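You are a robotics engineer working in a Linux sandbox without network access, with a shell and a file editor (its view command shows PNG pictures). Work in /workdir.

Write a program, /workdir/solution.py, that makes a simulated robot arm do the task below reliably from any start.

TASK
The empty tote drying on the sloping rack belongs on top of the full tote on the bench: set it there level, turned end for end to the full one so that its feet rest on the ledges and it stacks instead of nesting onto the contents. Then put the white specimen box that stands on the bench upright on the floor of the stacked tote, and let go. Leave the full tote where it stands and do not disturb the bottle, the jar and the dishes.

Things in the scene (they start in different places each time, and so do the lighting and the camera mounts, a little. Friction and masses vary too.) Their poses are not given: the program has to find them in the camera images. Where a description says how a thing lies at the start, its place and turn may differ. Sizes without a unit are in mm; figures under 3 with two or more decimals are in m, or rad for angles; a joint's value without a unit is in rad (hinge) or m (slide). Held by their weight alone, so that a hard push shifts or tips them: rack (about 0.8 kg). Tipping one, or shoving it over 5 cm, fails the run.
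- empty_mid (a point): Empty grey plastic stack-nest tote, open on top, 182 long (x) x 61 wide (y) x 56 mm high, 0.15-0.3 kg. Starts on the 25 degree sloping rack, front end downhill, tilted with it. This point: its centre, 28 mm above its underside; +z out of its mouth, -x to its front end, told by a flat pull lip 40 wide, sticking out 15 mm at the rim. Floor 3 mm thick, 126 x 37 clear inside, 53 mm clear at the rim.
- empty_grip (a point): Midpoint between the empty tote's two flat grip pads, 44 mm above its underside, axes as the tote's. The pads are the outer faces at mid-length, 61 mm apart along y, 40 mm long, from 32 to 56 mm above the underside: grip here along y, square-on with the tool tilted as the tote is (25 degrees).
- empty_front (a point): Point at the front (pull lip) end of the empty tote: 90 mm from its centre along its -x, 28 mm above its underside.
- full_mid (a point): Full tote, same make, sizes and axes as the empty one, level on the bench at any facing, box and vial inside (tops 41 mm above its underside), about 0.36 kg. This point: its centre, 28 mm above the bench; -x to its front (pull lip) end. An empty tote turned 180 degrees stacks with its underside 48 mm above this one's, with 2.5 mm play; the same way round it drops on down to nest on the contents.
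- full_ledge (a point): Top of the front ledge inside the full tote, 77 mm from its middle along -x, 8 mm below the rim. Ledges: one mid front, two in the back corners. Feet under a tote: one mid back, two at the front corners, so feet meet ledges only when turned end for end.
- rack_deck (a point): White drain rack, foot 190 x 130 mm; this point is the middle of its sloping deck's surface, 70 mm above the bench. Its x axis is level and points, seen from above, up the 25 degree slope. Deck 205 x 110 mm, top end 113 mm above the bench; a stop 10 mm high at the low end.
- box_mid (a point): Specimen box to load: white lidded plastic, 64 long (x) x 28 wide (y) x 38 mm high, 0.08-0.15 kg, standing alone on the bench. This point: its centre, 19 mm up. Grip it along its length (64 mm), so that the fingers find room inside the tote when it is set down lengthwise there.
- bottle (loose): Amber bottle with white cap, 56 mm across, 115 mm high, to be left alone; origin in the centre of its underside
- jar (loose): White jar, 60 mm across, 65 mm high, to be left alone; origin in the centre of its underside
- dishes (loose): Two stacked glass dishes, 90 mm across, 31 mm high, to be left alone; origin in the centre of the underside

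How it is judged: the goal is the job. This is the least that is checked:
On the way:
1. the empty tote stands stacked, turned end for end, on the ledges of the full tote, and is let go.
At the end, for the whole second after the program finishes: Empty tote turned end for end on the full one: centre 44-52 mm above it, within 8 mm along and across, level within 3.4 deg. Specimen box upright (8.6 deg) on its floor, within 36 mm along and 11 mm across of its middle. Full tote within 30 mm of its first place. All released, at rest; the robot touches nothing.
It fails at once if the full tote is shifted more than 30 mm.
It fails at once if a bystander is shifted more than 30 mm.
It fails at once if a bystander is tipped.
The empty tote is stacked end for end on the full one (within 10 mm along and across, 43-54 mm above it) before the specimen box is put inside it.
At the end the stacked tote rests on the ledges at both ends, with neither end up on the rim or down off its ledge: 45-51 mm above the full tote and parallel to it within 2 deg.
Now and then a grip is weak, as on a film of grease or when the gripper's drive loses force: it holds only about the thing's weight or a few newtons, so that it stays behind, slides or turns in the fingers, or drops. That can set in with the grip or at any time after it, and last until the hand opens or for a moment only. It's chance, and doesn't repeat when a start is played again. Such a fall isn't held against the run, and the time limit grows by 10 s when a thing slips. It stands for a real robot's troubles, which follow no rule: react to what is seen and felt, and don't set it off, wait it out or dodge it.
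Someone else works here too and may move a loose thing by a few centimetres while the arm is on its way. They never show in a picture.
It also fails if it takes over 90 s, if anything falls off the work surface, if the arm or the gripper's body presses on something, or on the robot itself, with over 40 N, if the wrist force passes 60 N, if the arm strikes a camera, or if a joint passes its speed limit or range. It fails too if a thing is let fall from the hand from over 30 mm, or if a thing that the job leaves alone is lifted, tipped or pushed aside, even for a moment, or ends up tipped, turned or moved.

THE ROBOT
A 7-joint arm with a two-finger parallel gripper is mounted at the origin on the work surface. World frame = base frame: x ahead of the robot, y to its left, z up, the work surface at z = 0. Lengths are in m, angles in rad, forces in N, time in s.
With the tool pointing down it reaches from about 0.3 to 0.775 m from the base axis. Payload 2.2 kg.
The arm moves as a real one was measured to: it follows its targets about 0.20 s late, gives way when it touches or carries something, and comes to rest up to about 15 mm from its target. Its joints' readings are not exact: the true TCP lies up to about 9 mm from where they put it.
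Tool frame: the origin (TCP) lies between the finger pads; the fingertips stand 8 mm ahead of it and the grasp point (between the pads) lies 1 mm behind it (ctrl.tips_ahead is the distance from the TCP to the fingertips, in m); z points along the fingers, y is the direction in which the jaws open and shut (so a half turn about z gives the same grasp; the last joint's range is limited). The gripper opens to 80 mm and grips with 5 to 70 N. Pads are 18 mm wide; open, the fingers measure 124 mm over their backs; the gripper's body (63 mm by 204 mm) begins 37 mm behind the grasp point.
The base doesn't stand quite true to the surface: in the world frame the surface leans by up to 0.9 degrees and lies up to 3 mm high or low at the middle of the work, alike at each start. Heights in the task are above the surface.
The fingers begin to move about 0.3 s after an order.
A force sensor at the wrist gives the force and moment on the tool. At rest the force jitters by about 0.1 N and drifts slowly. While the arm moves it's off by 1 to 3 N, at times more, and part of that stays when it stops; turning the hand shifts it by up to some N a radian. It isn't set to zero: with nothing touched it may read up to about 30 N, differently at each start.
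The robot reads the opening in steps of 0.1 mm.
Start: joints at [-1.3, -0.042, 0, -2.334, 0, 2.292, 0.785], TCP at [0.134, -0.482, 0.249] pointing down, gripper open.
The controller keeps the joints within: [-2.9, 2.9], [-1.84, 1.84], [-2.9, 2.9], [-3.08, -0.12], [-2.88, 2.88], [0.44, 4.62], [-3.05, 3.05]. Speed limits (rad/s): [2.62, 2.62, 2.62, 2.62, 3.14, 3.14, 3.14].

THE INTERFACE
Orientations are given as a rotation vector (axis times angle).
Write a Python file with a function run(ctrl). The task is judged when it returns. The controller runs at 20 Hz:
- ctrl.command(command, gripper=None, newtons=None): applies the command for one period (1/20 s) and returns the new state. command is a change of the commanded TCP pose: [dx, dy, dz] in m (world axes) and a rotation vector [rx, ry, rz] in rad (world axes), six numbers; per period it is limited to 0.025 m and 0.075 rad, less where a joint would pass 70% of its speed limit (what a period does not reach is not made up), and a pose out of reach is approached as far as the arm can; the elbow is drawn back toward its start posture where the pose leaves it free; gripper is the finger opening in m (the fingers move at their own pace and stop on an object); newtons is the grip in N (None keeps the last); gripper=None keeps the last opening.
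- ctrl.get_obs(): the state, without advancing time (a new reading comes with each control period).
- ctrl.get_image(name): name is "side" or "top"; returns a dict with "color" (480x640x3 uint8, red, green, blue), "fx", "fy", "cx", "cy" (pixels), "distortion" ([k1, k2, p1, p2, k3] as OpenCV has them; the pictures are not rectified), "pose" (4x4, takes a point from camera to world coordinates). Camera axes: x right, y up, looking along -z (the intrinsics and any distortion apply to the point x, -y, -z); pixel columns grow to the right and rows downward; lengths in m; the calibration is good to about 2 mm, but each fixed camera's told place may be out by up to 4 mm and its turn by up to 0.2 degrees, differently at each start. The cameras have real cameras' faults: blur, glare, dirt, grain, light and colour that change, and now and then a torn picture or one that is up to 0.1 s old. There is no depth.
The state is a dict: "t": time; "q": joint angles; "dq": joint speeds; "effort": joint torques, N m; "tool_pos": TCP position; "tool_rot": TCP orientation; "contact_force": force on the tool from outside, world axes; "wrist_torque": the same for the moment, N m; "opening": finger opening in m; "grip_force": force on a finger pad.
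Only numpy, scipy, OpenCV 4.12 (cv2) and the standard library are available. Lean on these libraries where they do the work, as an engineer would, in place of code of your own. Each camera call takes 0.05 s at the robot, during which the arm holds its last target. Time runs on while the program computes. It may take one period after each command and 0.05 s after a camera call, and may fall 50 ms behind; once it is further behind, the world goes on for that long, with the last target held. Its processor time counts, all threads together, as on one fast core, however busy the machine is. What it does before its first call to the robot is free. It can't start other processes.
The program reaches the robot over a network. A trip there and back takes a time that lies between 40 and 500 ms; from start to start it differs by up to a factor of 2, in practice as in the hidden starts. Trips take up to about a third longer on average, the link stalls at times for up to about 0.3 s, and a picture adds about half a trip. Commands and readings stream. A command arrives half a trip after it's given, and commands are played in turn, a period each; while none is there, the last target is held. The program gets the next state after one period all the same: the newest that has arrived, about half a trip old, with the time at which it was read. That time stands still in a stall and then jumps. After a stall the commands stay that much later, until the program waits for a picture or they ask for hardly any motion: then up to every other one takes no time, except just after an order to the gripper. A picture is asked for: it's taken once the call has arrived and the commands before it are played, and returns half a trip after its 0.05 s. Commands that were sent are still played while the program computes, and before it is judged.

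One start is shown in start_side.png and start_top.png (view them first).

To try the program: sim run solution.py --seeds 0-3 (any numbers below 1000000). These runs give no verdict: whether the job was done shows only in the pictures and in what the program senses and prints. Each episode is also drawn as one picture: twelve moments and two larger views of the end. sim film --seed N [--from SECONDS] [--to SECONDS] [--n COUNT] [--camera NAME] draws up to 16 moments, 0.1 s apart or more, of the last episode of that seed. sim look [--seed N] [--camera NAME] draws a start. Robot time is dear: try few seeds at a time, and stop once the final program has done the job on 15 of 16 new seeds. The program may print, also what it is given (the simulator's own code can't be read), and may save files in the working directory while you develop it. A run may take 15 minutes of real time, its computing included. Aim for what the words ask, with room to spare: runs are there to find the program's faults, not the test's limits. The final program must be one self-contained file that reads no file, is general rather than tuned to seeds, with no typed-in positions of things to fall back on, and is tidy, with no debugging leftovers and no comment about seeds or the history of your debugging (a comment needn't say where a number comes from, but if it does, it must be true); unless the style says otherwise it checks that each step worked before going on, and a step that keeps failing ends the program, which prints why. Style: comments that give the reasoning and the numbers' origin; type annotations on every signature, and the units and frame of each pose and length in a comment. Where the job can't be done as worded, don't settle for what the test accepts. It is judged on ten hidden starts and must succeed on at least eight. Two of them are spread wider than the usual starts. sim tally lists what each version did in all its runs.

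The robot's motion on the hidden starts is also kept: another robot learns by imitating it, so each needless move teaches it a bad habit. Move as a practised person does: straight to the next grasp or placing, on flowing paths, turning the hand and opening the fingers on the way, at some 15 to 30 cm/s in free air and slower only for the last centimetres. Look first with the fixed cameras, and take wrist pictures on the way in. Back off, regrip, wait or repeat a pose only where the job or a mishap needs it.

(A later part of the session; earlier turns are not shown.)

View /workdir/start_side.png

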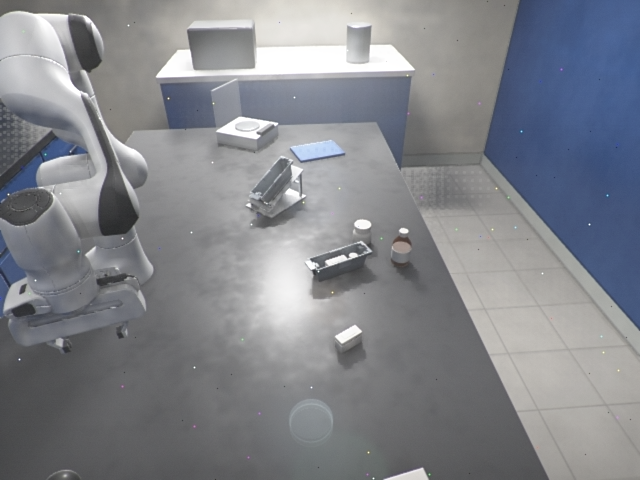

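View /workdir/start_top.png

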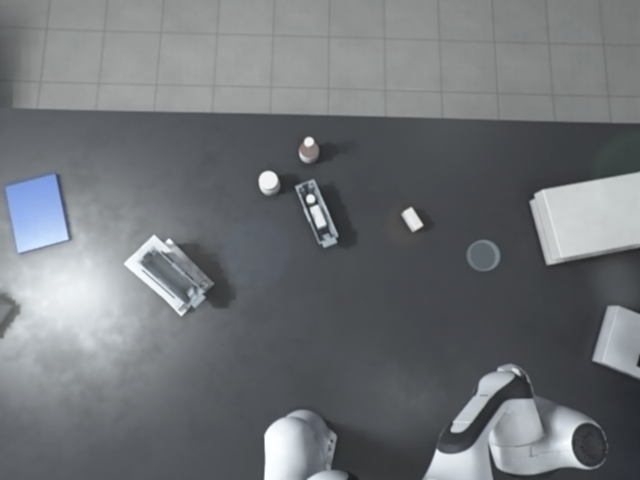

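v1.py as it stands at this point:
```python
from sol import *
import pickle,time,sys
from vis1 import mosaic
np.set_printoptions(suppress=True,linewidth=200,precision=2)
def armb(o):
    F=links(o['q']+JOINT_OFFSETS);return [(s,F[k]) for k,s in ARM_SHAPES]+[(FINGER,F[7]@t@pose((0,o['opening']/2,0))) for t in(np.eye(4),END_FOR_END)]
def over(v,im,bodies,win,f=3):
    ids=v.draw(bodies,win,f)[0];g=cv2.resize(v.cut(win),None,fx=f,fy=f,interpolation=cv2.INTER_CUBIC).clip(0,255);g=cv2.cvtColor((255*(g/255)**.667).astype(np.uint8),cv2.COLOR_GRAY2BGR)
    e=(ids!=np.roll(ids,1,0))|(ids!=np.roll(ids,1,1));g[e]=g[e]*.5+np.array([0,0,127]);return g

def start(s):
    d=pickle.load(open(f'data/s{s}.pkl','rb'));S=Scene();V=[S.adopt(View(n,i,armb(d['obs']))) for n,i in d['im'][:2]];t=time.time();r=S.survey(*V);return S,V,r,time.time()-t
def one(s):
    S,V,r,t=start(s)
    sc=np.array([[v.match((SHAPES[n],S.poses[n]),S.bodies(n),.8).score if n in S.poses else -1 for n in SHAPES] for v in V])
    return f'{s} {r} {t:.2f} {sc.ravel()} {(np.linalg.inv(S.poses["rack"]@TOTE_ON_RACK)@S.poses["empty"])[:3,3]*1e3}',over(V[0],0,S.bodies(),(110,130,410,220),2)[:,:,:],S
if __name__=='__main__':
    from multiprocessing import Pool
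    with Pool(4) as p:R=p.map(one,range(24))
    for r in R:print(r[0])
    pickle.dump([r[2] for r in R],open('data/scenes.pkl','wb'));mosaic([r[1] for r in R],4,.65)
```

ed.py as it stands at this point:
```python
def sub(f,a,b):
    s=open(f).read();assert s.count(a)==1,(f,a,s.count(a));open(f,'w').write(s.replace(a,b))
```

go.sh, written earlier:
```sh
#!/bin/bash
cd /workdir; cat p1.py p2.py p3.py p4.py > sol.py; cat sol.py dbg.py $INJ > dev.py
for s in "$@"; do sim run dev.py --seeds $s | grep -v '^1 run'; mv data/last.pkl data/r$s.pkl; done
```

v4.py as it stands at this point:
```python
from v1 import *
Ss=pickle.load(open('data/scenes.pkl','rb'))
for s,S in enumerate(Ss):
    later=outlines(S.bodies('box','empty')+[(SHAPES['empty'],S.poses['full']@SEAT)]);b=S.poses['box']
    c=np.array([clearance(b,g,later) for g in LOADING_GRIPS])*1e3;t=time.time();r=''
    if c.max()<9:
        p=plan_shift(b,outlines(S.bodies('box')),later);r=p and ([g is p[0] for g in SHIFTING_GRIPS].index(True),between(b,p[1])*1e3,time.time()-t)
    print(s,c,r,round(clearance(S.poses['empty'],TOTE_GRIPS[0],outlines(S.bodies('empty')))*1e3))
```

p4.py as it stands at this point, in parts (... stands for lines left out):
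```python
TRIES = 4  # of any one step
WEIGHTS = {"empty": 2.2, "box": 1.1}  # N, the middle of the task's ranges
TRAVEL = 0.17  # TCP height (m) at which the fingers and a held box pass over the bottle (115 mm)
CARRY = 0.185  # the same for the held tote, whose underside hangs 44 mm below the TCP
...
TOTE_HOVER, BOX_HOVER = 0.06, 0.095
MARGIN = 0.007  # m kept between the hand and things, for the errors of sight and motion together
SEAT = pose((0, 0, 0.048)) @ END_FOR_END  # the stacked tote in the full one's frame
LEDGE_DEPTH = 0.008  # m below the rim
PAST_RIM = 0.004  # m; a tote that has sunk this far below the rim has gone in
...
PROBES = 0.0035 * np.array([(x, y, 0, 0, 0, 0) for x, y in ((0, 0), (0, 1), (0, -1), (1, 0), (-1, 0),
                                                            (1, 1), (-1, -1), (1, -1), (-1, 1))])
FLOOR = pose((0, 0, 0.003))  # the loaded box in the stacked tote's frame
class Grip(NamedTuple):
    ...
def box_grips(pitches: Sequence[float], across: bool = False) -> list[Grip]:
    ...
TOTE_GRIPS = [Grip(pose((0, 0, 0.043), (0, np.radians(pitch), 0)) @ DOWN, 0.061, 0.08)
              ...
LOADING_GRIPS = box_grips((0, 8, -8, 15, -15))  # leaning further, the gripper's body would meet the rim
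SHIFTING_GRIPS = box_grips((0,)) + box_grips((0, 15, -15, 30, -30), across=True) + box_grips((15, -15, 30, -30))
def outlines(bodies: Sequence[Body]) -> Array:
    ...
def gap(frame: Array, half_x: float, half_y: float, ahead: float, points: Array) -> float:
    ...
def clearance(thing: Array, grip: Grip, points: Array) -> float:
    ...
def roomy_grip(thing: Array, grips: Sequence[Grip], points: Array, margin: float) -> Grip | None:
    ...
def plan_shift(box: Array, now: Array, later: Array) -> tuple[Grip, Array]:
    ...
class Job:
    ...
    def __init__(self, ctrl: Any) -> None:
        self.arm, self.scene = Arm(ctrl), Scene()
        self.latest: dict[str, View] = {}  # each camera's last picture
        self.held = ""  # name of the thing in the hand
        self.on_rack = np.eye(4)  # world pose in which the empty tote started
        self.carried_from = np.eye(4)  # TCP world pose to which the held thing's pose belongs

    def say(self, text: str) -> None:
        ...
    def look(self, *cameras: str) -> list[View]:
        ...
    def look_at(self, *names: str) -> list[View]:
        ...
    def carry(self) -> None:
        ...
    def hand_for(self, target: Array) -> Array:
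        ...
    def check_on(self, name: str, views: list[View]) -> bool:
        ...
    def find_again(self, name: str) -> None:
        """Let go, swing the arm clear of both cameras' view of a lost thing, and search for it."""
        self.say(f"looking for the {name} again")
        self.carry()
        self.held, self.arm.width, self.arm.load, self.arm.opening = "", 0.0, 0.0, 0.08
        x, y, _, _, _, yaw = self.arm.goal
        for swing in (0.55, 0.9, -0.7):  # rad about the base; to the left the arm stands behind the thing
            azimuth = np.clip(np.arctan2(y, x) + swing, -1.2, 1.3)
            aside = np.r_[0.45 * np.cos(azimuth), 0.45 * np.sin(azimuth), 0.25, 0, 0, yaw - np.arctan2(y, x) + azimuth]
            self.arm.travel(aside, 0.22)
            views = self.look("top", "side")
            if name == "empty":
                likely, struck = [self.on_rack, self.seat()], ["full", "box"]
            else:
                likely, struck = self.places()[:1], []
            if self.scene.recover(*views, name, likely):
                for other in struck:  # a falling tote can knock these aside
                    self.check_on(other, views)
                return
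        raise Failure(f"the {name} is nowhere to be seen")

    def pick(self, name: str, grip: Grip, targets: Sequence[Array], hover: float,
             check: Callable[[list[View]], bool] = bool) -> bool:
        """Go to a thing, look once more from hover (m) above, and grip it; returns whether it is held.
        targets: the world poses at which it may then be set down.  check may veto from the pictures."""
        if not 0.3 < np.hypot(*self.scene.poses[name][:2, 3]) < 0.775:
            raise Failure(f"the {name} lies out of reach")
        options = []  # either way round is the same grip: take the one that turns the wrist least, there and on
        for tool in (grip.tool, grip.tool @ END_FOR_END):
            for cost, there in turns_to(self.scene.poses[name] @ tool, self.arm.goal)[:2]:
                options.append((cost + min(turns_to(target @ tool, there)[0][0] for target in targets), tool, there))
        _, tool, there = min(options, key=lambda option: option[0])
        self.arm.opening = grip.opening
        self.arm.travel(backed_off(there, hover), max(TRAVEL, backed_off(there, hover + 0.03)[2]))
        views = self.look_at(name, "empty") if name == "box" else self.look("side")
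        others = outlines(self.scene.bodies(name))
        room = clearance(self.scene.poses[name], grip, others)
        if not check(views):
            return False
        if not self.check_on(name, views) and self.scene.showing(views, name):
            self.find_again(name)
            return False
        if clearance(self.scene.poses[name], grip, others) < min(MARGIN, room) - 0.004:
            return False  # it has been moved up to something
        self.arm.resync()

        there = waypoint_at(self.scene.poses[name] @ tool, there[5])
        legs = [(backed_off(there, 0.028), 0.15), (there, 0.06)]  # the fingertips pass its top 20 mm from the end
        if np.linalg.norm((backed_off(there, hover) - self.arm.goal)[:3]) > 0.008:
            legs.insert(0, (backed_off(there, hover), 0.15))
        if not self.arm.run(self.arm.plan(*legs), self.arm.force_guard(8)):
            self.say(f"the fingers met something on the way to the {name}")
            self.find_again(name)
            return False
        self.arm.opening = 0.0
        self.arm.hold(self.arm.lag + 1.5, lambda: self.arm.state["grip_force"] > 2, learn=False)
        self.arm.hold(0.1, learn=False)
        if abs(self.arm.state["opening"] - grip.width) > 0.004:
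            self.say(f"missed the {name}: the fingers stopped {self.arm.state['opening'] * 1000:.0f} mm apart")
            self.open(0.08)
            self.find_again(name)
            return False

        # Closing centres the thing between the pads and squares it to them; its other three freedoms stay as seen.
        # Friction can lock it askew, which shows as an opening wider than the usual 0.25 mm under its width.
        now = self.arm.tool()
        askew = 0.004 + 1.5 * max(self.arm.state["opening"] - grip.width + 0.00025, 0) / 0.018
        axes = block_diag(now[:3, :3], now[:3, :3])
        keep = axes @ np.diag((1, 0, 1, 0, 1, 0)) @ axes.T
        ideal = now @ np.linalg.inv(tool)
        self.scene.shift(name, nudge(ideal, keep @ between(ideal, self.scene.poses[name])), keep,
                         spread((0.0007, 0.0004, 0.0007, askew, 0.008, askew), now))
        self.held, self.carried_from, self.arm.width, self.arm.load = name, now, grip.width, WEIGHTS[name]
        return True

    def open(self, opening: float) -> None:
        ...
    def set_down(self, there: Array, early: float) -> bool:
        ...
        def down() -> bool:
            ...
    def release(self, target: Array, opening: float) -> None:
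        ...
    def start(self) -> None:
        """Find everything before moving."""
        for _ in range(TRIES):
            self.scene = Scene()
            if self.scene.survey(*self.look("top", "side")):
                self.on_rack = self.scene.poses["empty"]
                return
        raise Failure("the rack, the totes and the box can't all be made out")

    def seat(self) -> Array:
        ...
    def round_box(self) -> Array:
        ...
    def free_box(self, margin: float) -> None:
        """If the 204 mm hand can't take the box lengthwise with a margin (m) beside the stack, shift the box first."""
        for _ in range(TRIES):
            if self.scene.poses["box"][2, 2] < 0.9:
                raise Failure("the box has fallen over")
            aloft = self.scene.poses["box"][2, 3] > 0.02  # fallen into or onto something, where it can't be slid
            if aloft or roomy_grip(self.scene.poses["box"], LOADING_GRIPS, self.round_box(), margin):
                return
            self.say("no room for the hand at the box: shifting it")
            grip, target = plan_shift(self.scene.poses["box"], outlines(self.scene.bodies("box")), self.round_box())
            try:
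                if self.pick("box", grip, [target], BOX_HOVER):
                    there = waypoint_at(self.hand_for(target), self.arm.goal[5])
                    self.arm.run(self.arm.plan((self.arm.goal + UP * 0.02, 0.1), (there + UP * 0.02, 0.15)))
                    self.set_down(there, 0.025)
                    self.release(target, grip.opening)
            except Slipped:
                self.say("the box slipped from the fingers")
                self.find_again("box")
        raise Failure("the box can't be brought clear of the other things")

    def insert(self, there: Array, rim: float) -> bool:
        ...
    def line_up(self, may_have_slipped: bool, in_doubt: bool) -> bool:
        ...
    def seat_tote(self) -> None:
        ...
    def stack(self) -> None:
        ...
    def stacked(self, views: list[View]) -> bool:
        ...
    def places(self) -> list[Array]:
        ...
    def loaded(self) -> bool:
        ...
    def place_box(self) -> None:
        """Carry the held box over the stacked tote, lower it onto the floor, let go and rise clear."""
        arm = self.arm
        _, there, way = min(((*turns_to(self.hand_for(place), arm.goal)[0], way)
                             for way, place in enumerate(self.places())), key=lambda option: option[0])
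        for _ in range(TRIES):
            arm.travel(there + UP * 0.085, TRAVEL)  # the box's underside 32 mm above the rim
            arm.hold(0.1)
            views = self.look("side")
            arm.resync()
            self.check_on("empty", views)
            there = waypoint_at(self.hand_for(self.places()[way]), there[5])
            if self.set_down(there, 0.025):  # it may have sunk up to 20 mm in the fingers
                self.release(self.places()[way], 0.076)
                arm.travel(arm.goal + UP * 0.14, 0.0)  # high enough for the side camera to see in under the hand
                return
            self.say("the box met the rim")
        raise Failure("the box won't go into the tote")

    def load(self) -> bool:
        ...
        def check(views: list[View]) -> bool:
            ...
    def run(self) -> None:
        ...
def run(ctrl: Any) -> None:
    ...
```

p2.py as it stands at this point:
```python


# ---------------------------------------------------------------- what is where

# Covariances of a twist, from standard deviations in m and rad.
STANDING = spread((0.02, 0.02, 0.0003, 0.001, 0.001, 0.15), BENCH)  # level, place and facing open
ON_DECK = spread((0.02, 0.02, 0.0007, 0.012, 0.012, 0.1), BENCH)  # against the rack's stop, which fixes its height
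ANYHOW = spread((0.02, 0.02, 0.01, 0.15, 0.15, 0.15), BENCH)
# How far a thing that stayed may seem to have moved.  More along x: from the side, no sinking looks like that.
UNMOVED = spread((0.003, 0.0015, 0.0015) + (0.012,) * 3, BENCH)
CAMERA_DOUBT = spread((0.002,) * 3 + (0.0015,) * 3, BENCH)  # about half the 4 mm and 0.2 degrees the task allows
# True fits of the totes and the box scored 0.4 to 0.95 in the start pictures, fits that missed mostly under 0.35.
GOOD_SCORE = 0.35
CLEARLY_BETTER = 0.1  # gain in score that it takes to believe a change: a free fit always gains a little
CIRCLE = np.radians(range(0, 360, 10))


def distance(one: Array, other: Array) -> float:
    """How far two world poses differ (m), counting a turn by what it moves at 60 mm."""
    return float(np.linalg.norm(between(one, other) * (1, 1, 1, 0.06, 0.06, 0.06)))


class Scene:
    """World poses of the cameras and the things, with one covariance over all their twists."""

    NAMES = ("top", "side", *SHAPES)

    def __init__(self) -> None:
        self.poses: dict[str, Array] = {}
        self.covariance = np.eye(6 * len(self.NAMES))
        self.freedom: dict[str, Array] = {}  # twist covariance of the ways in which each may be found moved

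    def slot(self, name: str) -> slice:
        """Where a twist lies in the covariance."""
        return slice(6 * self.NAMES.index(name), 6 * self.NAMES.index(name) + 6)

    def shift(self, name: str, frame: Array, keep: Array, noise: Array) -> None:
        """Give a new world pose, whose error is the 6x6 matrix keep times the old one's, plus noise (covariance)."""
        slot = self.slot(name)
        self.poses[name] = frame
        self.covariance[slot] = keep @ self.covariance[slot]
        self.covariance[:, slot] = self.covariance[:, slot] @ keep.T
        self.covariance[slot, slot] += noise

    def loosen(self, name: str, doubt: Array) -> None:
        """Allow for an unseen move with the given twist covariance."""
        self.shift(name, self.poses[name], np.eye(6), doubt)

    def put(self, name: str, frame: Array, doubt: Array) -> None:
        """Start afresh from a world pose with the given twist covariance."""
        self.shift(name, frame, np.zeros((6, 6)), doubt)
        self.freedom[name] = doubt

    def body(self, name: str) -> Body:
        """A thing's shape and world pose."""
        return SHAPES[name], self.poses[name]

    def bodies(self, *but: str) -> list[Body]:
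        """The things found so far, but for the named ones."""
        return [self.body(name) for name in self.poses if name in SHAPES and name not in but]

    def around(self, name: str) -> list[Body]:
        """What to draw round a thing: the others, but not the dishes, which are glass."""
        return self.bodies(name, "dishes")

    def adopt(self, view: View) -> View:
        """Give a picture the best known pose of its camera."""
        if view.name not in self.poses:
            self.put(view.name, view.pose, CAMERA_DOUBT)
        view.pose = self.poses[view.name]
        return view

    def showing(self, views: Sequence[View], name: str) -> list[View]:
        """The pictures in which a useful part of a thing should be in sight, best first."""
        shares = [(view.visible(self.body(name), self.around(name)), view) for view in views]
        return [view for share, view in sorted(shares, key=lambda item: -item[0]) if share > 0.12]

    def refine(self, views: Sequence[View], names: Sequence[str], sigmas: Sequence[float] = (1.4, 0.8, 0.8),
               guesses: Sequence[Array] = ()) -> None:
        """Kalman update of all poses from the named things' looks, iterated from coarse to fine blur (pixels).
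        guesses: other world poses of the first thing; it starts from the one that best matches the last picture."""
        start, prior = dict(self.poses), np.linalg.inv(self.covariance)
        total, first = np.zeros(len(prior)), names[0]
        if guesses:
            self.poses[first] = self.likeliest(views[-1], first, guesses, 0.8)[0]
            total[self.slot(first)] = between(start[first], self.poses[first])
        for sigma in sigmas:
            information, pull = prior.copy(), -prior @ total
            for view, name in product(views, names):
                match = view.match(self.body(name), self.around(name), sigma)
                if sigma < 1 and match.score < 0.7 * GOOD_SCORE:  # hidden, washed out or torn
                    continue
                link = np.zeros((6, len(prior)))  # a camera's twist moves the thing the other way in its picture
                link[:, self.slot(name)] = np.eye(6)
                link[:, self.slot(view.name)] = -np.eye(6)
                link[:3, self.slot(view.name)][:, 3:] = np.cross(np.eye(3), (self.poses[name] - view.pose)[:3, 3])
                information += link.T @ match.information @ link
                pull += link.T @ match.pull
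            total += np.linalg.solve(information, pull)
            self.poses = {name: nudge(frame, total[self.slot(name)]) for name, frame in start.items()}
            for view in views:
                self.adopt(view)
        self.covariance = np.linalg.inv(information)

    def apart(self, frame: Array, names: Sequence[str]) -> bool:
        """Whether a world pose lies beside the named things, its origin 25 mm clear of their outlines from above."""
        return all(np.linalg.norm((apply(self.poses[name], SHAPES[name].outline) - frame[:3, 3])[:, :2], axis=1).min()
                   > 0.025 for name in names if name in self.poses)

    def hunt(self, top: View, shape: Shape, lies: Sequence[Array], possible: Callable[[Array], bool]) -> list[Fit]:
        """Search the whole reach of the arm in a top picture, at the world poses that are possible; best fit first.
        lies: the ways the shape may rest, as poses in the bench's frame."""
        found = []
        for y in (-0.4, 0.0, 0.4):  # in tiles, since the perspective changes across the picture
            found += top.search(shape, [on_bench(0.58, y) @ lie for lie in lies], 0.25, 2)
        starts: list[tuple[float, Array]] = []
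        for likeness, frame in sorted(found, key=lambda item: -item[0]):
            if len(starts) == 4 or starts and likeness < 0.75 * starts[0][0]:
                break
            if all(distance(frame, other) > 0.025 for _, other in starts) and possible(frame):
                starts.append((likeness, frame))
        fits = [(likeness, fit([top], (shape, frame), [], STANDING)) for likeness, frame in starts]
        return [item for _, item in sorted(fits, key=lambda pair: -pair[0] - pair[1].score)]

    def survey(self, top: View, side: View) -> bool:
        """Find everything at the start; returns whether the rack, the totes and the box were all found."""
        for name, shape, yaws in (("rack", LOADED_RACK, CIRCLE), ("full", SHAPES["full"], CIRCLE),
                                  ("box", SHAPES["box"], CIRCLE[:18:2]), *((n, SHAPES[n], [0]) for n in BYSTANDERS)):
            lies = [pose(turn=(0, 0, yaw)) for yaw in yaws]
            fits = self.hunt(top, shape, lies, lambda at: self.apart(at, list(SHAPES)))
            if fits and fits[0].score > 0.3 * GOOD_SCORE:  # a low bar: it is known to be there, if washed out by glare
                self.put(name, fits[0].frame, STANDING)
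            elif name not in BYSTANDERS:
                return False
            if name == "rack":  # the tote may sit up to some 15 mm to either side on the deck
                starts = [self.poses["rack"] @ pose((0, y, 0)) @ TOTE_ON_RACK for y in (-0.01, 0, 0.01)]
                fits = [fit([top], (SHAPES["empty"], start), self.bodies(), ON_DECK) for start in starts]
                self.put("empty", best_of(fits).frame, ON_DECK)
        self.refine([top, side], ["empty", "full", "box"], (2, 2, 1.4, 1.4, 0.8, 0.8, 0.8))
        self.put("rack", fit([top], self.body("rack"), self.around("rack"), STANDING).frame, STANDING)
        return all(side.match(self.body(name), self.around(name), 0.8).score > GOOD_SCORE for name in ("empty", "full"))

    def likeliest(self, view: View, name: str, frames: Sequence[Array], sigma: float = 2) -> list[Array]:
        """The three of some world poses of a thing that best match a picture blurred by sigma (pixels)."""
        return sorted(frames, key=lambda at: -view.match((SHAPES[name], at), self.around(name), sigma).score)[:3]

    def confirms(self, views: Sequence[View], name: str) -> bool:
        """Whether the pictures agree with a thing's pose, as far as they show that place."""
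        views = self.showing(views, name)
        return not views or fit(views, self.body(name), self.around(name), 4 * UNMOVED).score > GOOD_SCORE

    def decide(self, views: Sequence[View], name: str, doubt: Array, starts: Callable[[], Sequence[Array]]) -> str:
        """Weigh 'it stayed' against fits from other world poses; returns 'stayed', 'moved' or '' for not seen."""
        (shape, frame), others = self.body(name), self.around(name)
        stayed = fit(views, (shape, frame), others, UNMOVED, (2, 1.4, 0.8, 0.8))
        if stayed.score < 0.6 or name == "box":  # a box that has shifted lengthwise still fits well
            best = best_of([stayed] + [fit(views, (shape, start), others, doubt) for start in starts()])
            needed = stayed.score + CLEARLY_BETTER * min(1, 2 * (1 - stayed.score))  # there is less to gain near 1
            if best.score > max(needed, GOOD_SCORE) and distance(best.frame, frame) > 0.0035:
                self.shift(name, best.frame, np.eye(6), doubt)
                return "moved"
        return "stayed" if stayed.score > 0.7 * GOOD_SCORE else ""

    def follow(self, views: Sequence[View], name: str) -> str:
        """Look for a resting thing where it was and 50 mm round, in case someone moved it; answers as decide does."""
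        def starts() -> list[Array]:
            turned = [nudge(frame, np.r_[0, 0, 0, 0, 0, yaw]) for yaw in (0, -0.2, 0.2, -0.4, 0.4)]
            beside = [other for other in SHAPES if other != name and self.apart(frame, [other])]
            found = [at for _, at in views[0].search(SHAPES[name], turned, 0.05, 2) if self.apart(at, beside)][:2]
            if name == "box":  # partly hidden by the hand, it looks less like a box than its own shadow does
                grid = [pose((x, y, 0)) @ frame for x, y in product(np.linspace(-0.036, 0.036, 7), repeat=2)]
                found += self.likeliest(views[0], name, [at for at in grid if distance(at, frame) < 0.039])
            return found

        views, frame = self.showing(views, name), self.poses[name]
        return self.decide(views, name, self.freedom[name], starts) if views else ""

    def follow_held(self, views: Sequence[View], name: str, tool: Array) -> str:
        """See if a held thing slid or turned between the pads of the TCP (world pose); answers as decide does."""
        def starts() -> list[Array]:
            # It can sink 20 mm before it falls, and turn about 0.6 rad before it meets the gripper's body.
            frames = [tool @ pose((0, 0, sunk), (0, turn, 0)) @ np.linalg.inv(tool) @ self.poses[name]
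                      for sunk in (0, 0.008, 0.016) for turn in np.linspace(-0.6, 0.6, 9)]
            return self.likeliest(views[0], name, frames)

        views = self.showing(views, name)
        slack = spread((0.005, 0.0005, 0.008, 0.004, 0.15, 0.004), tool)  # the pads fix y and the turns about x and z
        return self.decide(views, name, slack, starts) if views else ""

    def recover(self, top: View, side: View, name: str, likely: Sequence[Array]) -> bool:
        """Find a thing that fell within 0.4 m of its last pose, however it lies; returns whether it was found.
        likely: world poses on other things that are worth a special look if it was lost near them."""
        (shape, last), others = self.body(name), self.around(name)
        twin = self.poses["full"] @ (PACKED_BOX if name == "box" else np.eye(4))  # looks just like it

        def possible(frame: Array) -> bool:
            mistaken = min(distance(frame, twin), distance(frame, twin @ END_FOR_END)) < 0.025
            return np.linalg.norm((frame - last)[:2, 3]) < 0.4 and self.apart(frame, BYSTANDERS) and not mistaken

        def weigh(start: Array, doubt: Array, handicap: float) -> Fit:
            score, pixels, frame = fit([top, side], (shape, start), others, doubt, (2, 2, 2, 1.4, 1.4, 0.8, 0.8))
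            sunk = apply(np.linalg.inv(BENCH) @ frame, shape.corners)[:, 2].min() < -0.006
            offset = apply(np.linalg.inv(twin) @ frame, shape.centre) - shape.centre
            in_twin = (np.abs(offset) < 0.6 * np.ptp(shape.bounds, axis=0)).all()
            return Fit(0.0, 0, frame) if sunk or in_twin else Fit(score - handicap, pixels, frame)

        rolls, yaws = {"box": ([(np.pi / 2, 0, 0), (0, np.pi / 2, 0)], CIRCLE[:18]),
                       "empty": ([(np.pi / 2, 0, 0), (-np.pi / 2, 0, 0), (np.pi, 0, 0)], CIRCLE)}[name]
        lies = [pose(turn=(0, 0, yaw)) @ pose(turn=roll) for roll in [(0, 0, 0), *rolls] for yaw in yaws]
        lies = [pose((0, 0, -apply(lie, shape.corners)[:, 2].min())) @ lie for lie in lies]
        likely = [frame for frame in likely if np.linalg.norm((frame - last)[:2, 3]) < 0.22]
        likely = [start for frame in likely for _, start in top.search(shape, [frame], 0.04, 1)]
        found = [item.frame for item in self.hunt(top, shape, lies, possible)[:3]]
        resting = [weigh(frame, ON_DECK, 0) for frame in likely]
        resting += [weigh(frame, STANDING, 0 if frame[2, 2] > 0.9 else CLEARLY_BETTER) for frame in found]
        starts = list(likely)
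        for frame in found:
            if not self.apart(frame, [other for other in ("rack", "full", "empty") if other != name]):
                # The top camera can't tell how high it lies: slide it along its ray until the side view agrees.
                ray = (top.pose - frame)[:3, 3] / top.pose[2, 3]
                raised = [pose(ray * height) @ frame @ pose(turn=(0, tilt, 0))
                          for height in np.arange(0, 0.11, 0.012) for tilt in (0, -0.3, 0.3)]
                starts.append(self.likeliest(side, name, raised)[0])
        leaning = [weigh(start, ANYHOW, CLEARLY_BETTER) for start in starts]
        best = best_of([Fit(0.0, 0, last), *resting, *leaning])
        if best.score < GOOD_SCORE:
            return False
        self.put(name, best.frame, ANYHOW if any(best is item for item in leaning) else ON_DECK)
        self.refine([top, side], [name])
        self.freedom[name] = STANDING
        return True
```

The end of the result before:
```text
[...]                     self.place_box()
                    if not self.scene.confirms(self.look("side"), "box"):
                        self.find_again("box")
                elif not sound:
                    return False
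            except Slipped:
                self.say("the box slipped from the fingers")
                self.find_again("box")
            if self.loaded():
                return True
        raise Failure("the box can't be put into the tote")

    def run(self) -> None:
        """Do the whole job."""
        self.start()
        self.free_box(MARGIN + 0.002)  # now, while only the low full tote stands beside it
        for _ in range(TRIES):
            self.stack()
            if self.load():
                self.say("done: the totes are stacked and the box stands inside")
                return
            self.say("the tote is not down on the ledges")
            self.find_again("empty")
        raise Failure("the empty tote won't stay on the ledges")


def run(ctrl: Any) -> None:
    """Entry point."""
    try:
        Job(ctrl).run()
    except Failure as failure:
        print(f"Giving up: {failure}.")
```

```bash
cd /workdir; export OPENBLAS_NUM_THREADS=1; cat > v8.py <<'E'
from v1 import *
SC=pickle.load(open('data/scenes.pkl','rb'));d=pickle.load(open('data/s0.pkl','rb'))
def ik(T):
    q=np.array([np.arctan2(T[1,3],T[0,3]),.3,0,-2.2,0,2.5,0])
    for k in range(30):F=links(q);q=q+joint_step(q,jacobian(F),.5*between(F[7],T),.5)
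    return q
for k,S in enumerate(SC):
    S.poses['empty']=S.poses['full']@SEAT;out=[]
    for h in(.095,.13):
        T=pose((0,0,h))@S.poses['box']@LOADING_GRIPS[0].tool;q=ik(T);v=View('side',d['im'][1][1],armb(dict(q=q,opening=.08)));v.pose=S.poses['side'];out.append(v.visible(S.body('box'),S.around('box')))
    v.arm=[];print(k,np.array(out),round(v.visible(S.body('box'),S.around('box')),2),(S.poses['box']-S.poses['full'])[:2,3]*1e3)
E
python3 v8.py
```

```text
0 [0.9 1. ] 1.0 [ -95.74 -174.26]
1 [1. 1.] 1.0 [-119.3  -238.54]
2 [0.97 1.  ] 1.0 [ 122.36 -149.88]
3 [0.82 1.  ] 1.0 [ -65.8  -290.47]
4 [0.99 1.  ] 1.0 [  21.18 -162.13]
5 [1. 1.] 1.0 [-42.17 319.02]
6 [1. 1.] 1.0 [-168.31  245.15]
7 [1. 1.] 1.0 [-111.3   -41.94]
8 [1. 1.] 1.0 [138.58  69.14]
9 [1. 1.] 1.0 [-132.95  232.07]
10 [0.83 1.  ] 1.0 [  87.48 -151.97]
11 [1. 1.] 1.0 [ 10.28 289.75]
12 [1. 1.] 1.0 [  87.47 -161.14]
13 [1. 1.] 1.0 [-132.67 -332.79]
14 [1. 1.] 1.0 [135.19 371.84]
15 [1. 1.] 1.0 [120.24 227.18]
16 [1. 1.] 1.0 [  38.87 -381.37]
17 [1. 1.] 1.0 [112.89 112.94]
18 [1. 1.] 1.0 [ 51.62 388.87]
19 [1. 1.] 1.0 [  8.17 377.1 ]
20 [1. 1.] 1.0 [132.82 240.17]
21 [1. 1.] 1.0 [187.31 407.74]
22 [0.01 0.01] 0.01 [  8.17 156.34]
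23 [1. 1.] 1.0 [  48.17 -392.01]
```

```bash
cd /workdir; export OPENBLAS_NUM_THREADS=1; python3 - <<'E'
from ed import sub
sub('p4.py','''        if not self.check_on(name, views) and self.scene.showing(views, name):
            self.find_again(name)
            return False
''','''        # Hidden behind something, it may have been moved unseen: take it blind only straight after a search.
        searched, self.just_found = self.just_found == name, ""
        if not self.check_on(name, views) and (not searched or self.scene.showing(views, name)):
            self.find_again(name)
            return False
''')
sub('p4.py','''        self.on_rack = np.eye(4)''','''        self.just_found = ""  # name of the thing that a search has found since the last reach for a grip
        self.on_rack = np.eye(4)''')
sub('p4.py','''                    self.check_on(other, views)
''','''                    self.check_on(other, views)
                self.just_found = name
''')
sub('p4.py','np.r_[0.45 * np.cos(azimuth), 0.45 * np.sin(azimuth), 0.25','np.r_[0.52 * np.cos(azimuth), 0.52 * np.sin(azimuth), 0.25')
sub('p4.py','''        for _ in range(TRIES):
            arm.travel(there + UP * 0.085, TRAVEL)''','''        for attempt in range(TRIES):
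            arm.travel(there + UP * 0.085, TRAVEL)''')
sub('p4.py','''            self.check_on("empty", views)
            there = waypoint_at(self.hand_for(self.places()[way])''','''            if attempt:  # it must hang off-centre on the pads
                self.scene.loosen("box", spread((0.01, 0, 0.003, 0, 0, 0), self.carried_from))
                guesses = [self.scene.poses["box"] @ pose((0, y, 0)) for y in np.linspace(-0.02, 0.02, 11)]
                self.scene.refine(views, ["box"], guesses=guesses)
            self.check_on("empty", views)
            there = waypoint_at(self.hand_for(self.places()[way])''')
sub('p2.py','''        return all(side.match(self.body(name), self.around(name), 0.8).score > GOOD_SCORE for name in ("empty", "full"))
''','''        # The side view must bear each tote out, unless the top view, in which it was found, leaves no doubt.
        return all(any(view.match(self.body(name), self.around(name), 0.8).score > needed
                       for view, needed in ((side, GOOD_SCORE), (top, 2 * GOOD_SCORE))) for name in ("empty", "full"))
''')
sub('p2.py','''# How far a thing that stayed may seem to have moved.  More along x: from the side, no sinking looks like that.
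''','''# How far a thing that stayed may seem to have moved.  Tighter in y and z, which the side camera confuses, so that a
# tote that has sunk in the fingers can't pass for one that stayed.
''')
sub('p2.py','''            score, pixels, frame = fit([top, side]''','''            """Fit from a world pose, less a handicap in score; nothing can lie in the bench or in its twin."""
            score, pixels, frame = fit([top, side]''')
sub('p2.py','''        starts = list(likely)
''','''        starts = list(likely)  # for fits that may lean on something
''')
E
cat p1.py p2.py p3.py p4.py > solution.py; cp solution.py sol.py; awk 'length>120{print FILENAME":"FNR": "$0}' p?.py; python3 v1.py | awk '{print $2}' | sort | uniq -c
python3 - <<'E'
import ast,re
s=open('solution.py').read();t=ast.parse(s)
for n in ast.walk(t):
    if isinstance(n,ast.FunctionDef):
        if n.returns is None or any(a.annotation is None and a.arg!='self' for a in n.args.args+([n.args.vararg] if n.args.vararg else [])):print('annot',n.name)
        if len(re.findall(r'\b'+n.name+r'\b',s))<2:print('unused',n.name)
for n in t.body:
    names=[a.asname or a.name for a in n.names] if isinstance(n,(ast.Import,ast.ImportFrom)) else [x.id for x in ast.walk(n.targets[0]) if isinstance(x,ast.Name)] if isinstance(n,ast.Assign) else []
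    for x in names:
        if len(re.findall(r'\b'+x+r'\b',s))<2:print('unused',x)
print(len(s.splitlines()))
E
sim run solution.py --seeds 100-103
```

```text
     24 True
unused annotations
1392
seed 100: ran (31.07 s, 2.11 s of it while the program computed)
  peaks (forces smoothed over 0.04 s; joint_speed as a share of its limit): {'wrist_N': 11.95, 'joint_speed': 0.62}
  printed:
     17.6 s  tote set down
     29.7 s  done: the totes are stacked and the box stands inside
seed 101: ran (33.71 s, 2.17 s of it while the program computed)
  peaks (forces smoothed over 0.04 s; joint_speed as a share of its limit): {'wrist_N': 11.44, 'joint_speed': 0.51}
  printed:
     18.1 s  tote set down
     32.3 s  done: the totes are stacked and the box stands inside
seed 102: ran (31.8 s, 2.23 s of it while the program computed)
  peaks (forces smoothed over 0.04 s; joint_speed as a share of its limit): {'wrist_N': 7.61, 'joint_speed': 0.51}; upsets: ['box was moved 26 mm at 18.4 s']
  printed:
     17.0 s  tote set down
     20.1 s  the box has moved
     30.4 s  done: the totes are stacked and the box stands inside
seed 103: ran (53.49 s, 3.32 s of it while the program computed)
  peaks (forces smoothed over 0.04 s; joint_speed as a share of its limit): {'wrist_N': 5.73, 'joint_speed': 0.71}; upsets: ['box was moved 18 mm at 4.4 s']
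  printed:
     15.3 s  the tote has shifted in the fingers
     18.5 s  the tote stopped short of the ledges
     22.7 s  the tote stopped short of the ledges
     27.5 s  tote set down
     30.9 s  the box has moved
     35.0 s  missed the box: the fingers stopped 0 mm apart
     35.6 s  looking for the box again
     52.1 s  done: the totes are stacked and the box stands inside
seed 100 drawn, picture: /workdir/pics/film_56_100.png
seed 101 drawn, picture: /workdir/pics/film_56_101.png
seed 102 drawn, picture: /workdir/pics/film_56_102.png
seed 103 drawn, picture: /workdir/pics/film_56_103.png
4 run
```

View /workdir/pics/film_56_103.png

```bash
cd /workdir; export OPENBLAS_NUM_THREADS=1; ./go.sh 103 100
```

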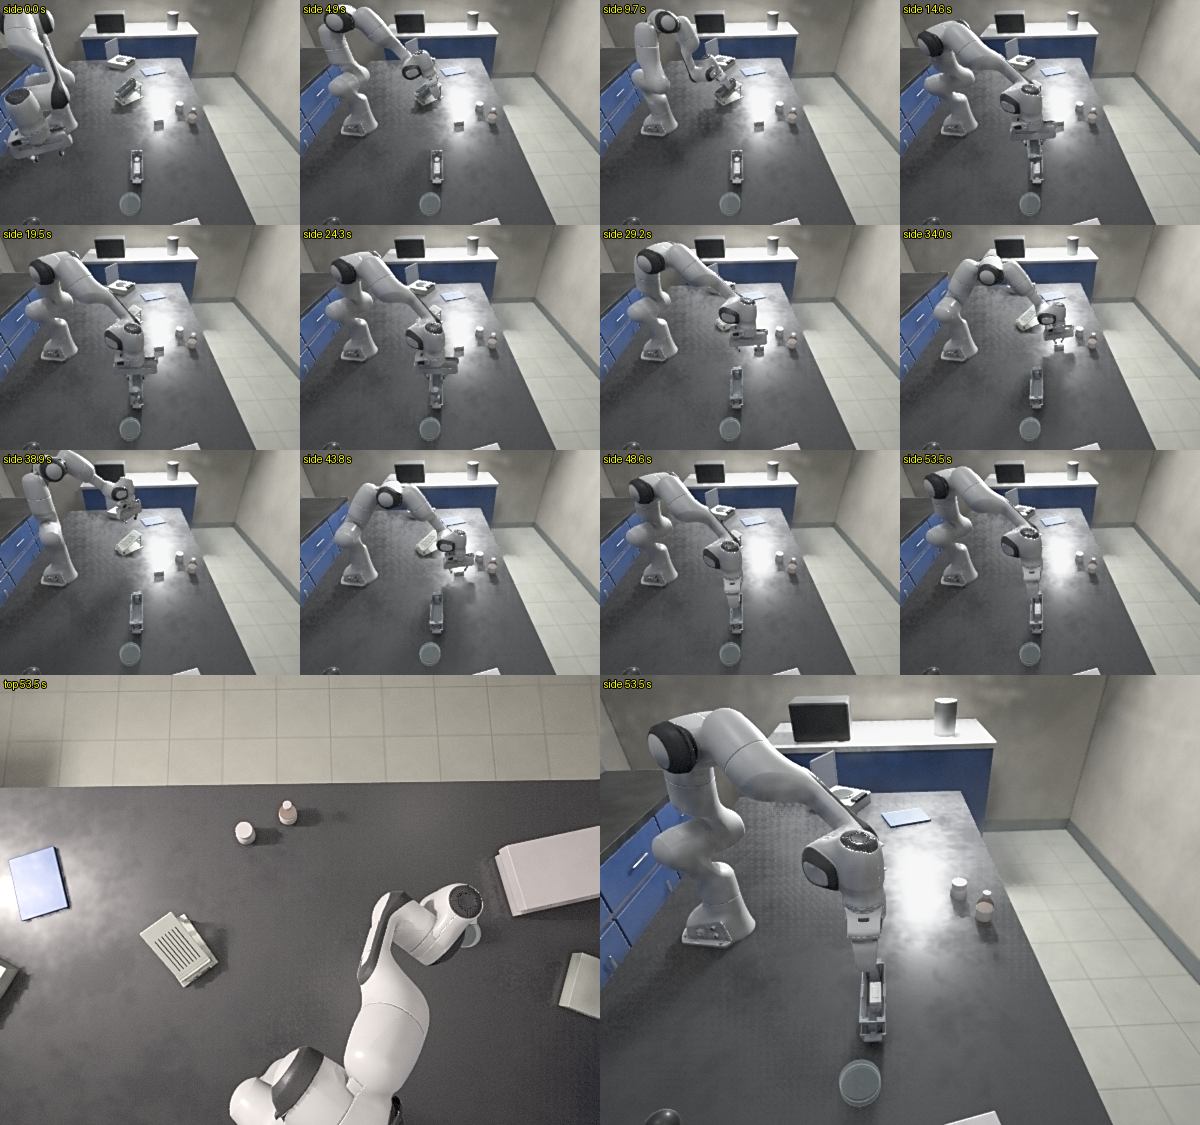

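```text
seed 103: ran (53.82 s, 3.5 s of it while the program computed)
  peaks (forces smoothed over 0.04 s; joint_speed as a share of its limit): {'wrist_N': 6.65, 'joint_speed': 0.71}; upsets: ['box was moved 18 mm at 4.2 s']
  printed:
          6.7 follow empty stayed side 0.49/1317 [0. 0. 0. 0. 0. 0.]
          refine ['side'] empty [-0.1 -0.1  0.1 -2.   1.   0.9]
          10.0 pick empty True [-2.8  1.1  3.6  0.5  8.  -0.1] 0.06075 [-2.2 -0.3  2.8 -2.6 -0.6  3.3  1.4]
          refine ['top'] empty [0. 0. 0. 0. 0. 0.]
          15.4 follow empty moved side 0.54/1293 [ -0.    1.6   5.5 -27.7  -1.6   1.1]
     15.4 s  the tote has shifted in the fingers
          15.4 follow full stayed side 0.78/1250 [0. 0. 0. 0. 0. 0.]
          refine ['side'] empty [-0.1 -0.1  2.3  8.9 -1.4  1.8] full [ 0.4 -0.2 -0.  -0.   0.  -0.3]
          18.8 insert False [ 3.2 -2.5  5.5 -3.9 -1.3  0.5] [ 2.2 -0.  11.7] lag 0.53 [  4.1  -2.9  -1.2  -1.7 -14.8  -4.7]
     18.8 s  the tote stopped short of the ledges
          20.2 follow full stayed side 0.79/1085 [0. 0. 0. 0. 0. 0.]
          refine ['side'] empty [-0.7 -0.6 -0.1 10.1 -1.4  7.9] full [ 0.6  0.4  0.  -0.   0.  -3.3]
          23.2 insert False [ 1.9  2.3 11.1  2.9 -2.1 -1.1] [ 1.   0.8 16.4] lag 0.55 [  2.1  -2.8  -1.9   3.2 -15.6  -8.2]
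     23.2 s  the tote stopped short of the ledges
          24.5 follow full stayed side 0.76/1075 [0. 0. 0. 0. 0. 0.]
          refine ['side'] empty [-1.1  0.1  0.1  5.8  1.3  1.4] full [-0.2 -0.2  0.  -0.   0.  -1.4]
          27.1 insert True [ 1.  -2.3  5.4 -1.   1.3  0.1] [ 1.2  0.7 13.8] lag 0.54 [  2.5  -2.1  -2.7   1.3 -16.3  -5.8]
     27.7 s  tote set down
          refine ['top', 'side'] empty [ 0.1  1.9 -0.1 -0.6  1.2  3.5]
          stacked True [-0.8  0.9 -0.1 -1.3 -0.6  3.6] top 0.69/2001 side 0.66/2475
          31.0 follow box moved top 0.00/0 side 0.79/508 [  1.8  24.8   0.   -0.    0.1 -21.8]
     31.0 s  the box has moved
          refine ['top', 'side'] box [ 0.5  0.   0.   0.  -0.   0. ]
     35.1 s  missed the box: the fingers stopped 0 mm apart
     35.7 s  looking for the box again
          refine ['top', 'side'] box [-0.2  0.  -0.2 -2.6  5.8  5.5]
          38.9 pick box False [  1.8  -1.6   3.3 -10.9  -9.7   1.4] 0.080055 [ 0.4  0.   0.2 -2.3 -0.   2.3  2.3]
          refine ['top', 'side'] empty [-0.   0.  -0.  -0.1  1.1  0.3]
          stacked True [-0.8  0.8 -0.1 -2.4 -0.7  3.8] top 0.69/2002 side 0.65/2474
          42.0 follow box stayed top 0.00/0 side 0.74/522 [0. 0. 0. 0. 0. 0.]
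          refine ['top', 'side'] box [-0.2 -0.1 -0.1 -1.6  2.  -5.2]
          44.8 pick box True [ 0.4  2.2 -0.3  1.6  5.1  1.4] 0.06372 [ 0.   0.7 -0.1 -2.   0.1  2.6  2.1]
          48.3 follow empty stayed side 0.48/1385 [0. 0. 0. 0. 0. 0.]
          refine ['side'] empty [-0.   0.  -0.  -0.3  1.6 -3.1]
          50.3 set_down True [-0.7  2.3  1.4]
          confirms True side 0.03/616
     52.4 s  done: the totes are stacked and the box stands inside
seed 103 drawn, picture: /workdir/pics/film_57_103.png
seed 100: ran (31.47 s, 2.44 s of it while the program computed)
  peaks (forces smoothed over 0.04 s; joint_speed as a share of its limit): {'wrist_N': 11.69, 'joint_speed': 0.62}
  printed:
          7.4 follow empty stayed side 0.59/1385 [0. 0. 0. 0. 0. 0.]
          refine ['side'] empty [ 0.1 -0.  -0.1 -4.3  0.6  0.2]
          9.6 pick empty True [ 0.3 -0.2 -0.3 11.5  7.6 -5.2] 0.06075 [ 0.2  0.3  0.3 -2.4 -1.6  3.1  2.3]
          refine ['top'] empty [-0.1 -0.3 -0.2  1.5  2.  -1. ]
          14.3 follow empty stayed top 0.23/551 side 0.49/1185 [0. 0. 0. 0. 0. 0.]
          14.3 follow full stayed top 0.90/106 side 0.69/1404 [0. 0. 0. 0. 0. 0.]
          refine ['top', 'side'] empty [ 0.   2.2 -1.2 -0.8 -5.2  4.4] full [ 2.3  0.9 -0.   0.   0.   0.9]
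          17.1 insert True [-0.1  0.2  0.4  0.8  0.6 -0.1] [ 11.  -12.4  -4.8] lag 0.48 [-0.9 -1.5 -0.9  2.4 -0.  -2.3]
     17.7 s  tote set down
          refine ['top', 'side'] empty [ 0.8  0.2 -0.2 -0.3  0.5 12.7]
          stacked True [ 0.9 -0.6 -0.2  0.3  0.6 12.7] top 0.64/2051 side 0.75/1962
          20.8 follow box stayed top 0.00/0 side 0.81/347 [0. 0. 0. 0. 0. 0.]
          refine ['top', 'side'] box [-0.3  0.3  0.1 -0.   0.  -1.2]
          23.4 pick box True [-1.6  0.9 -4.1  3.6  8.3 -0.8] 0.06372 [ 0.   0.5  0.1 -2.3 -0.1  2.8 -1.5]
          26.2 follow empty stayed side 0.74/1655 [0. 0. 0. 0. 0. 0.]
          refine ['side'] empty [-0.  -0.  -0.  -0.   0.3 -0.7]
          28.1 set_down True [-2.4  0.8  0.6]
          confirms True side 0.58/411
     30.0 s  done: the totes are stacked and the box stands inside
seed 100 drawn, picture: /workdir/pics/film_58_100.png
```

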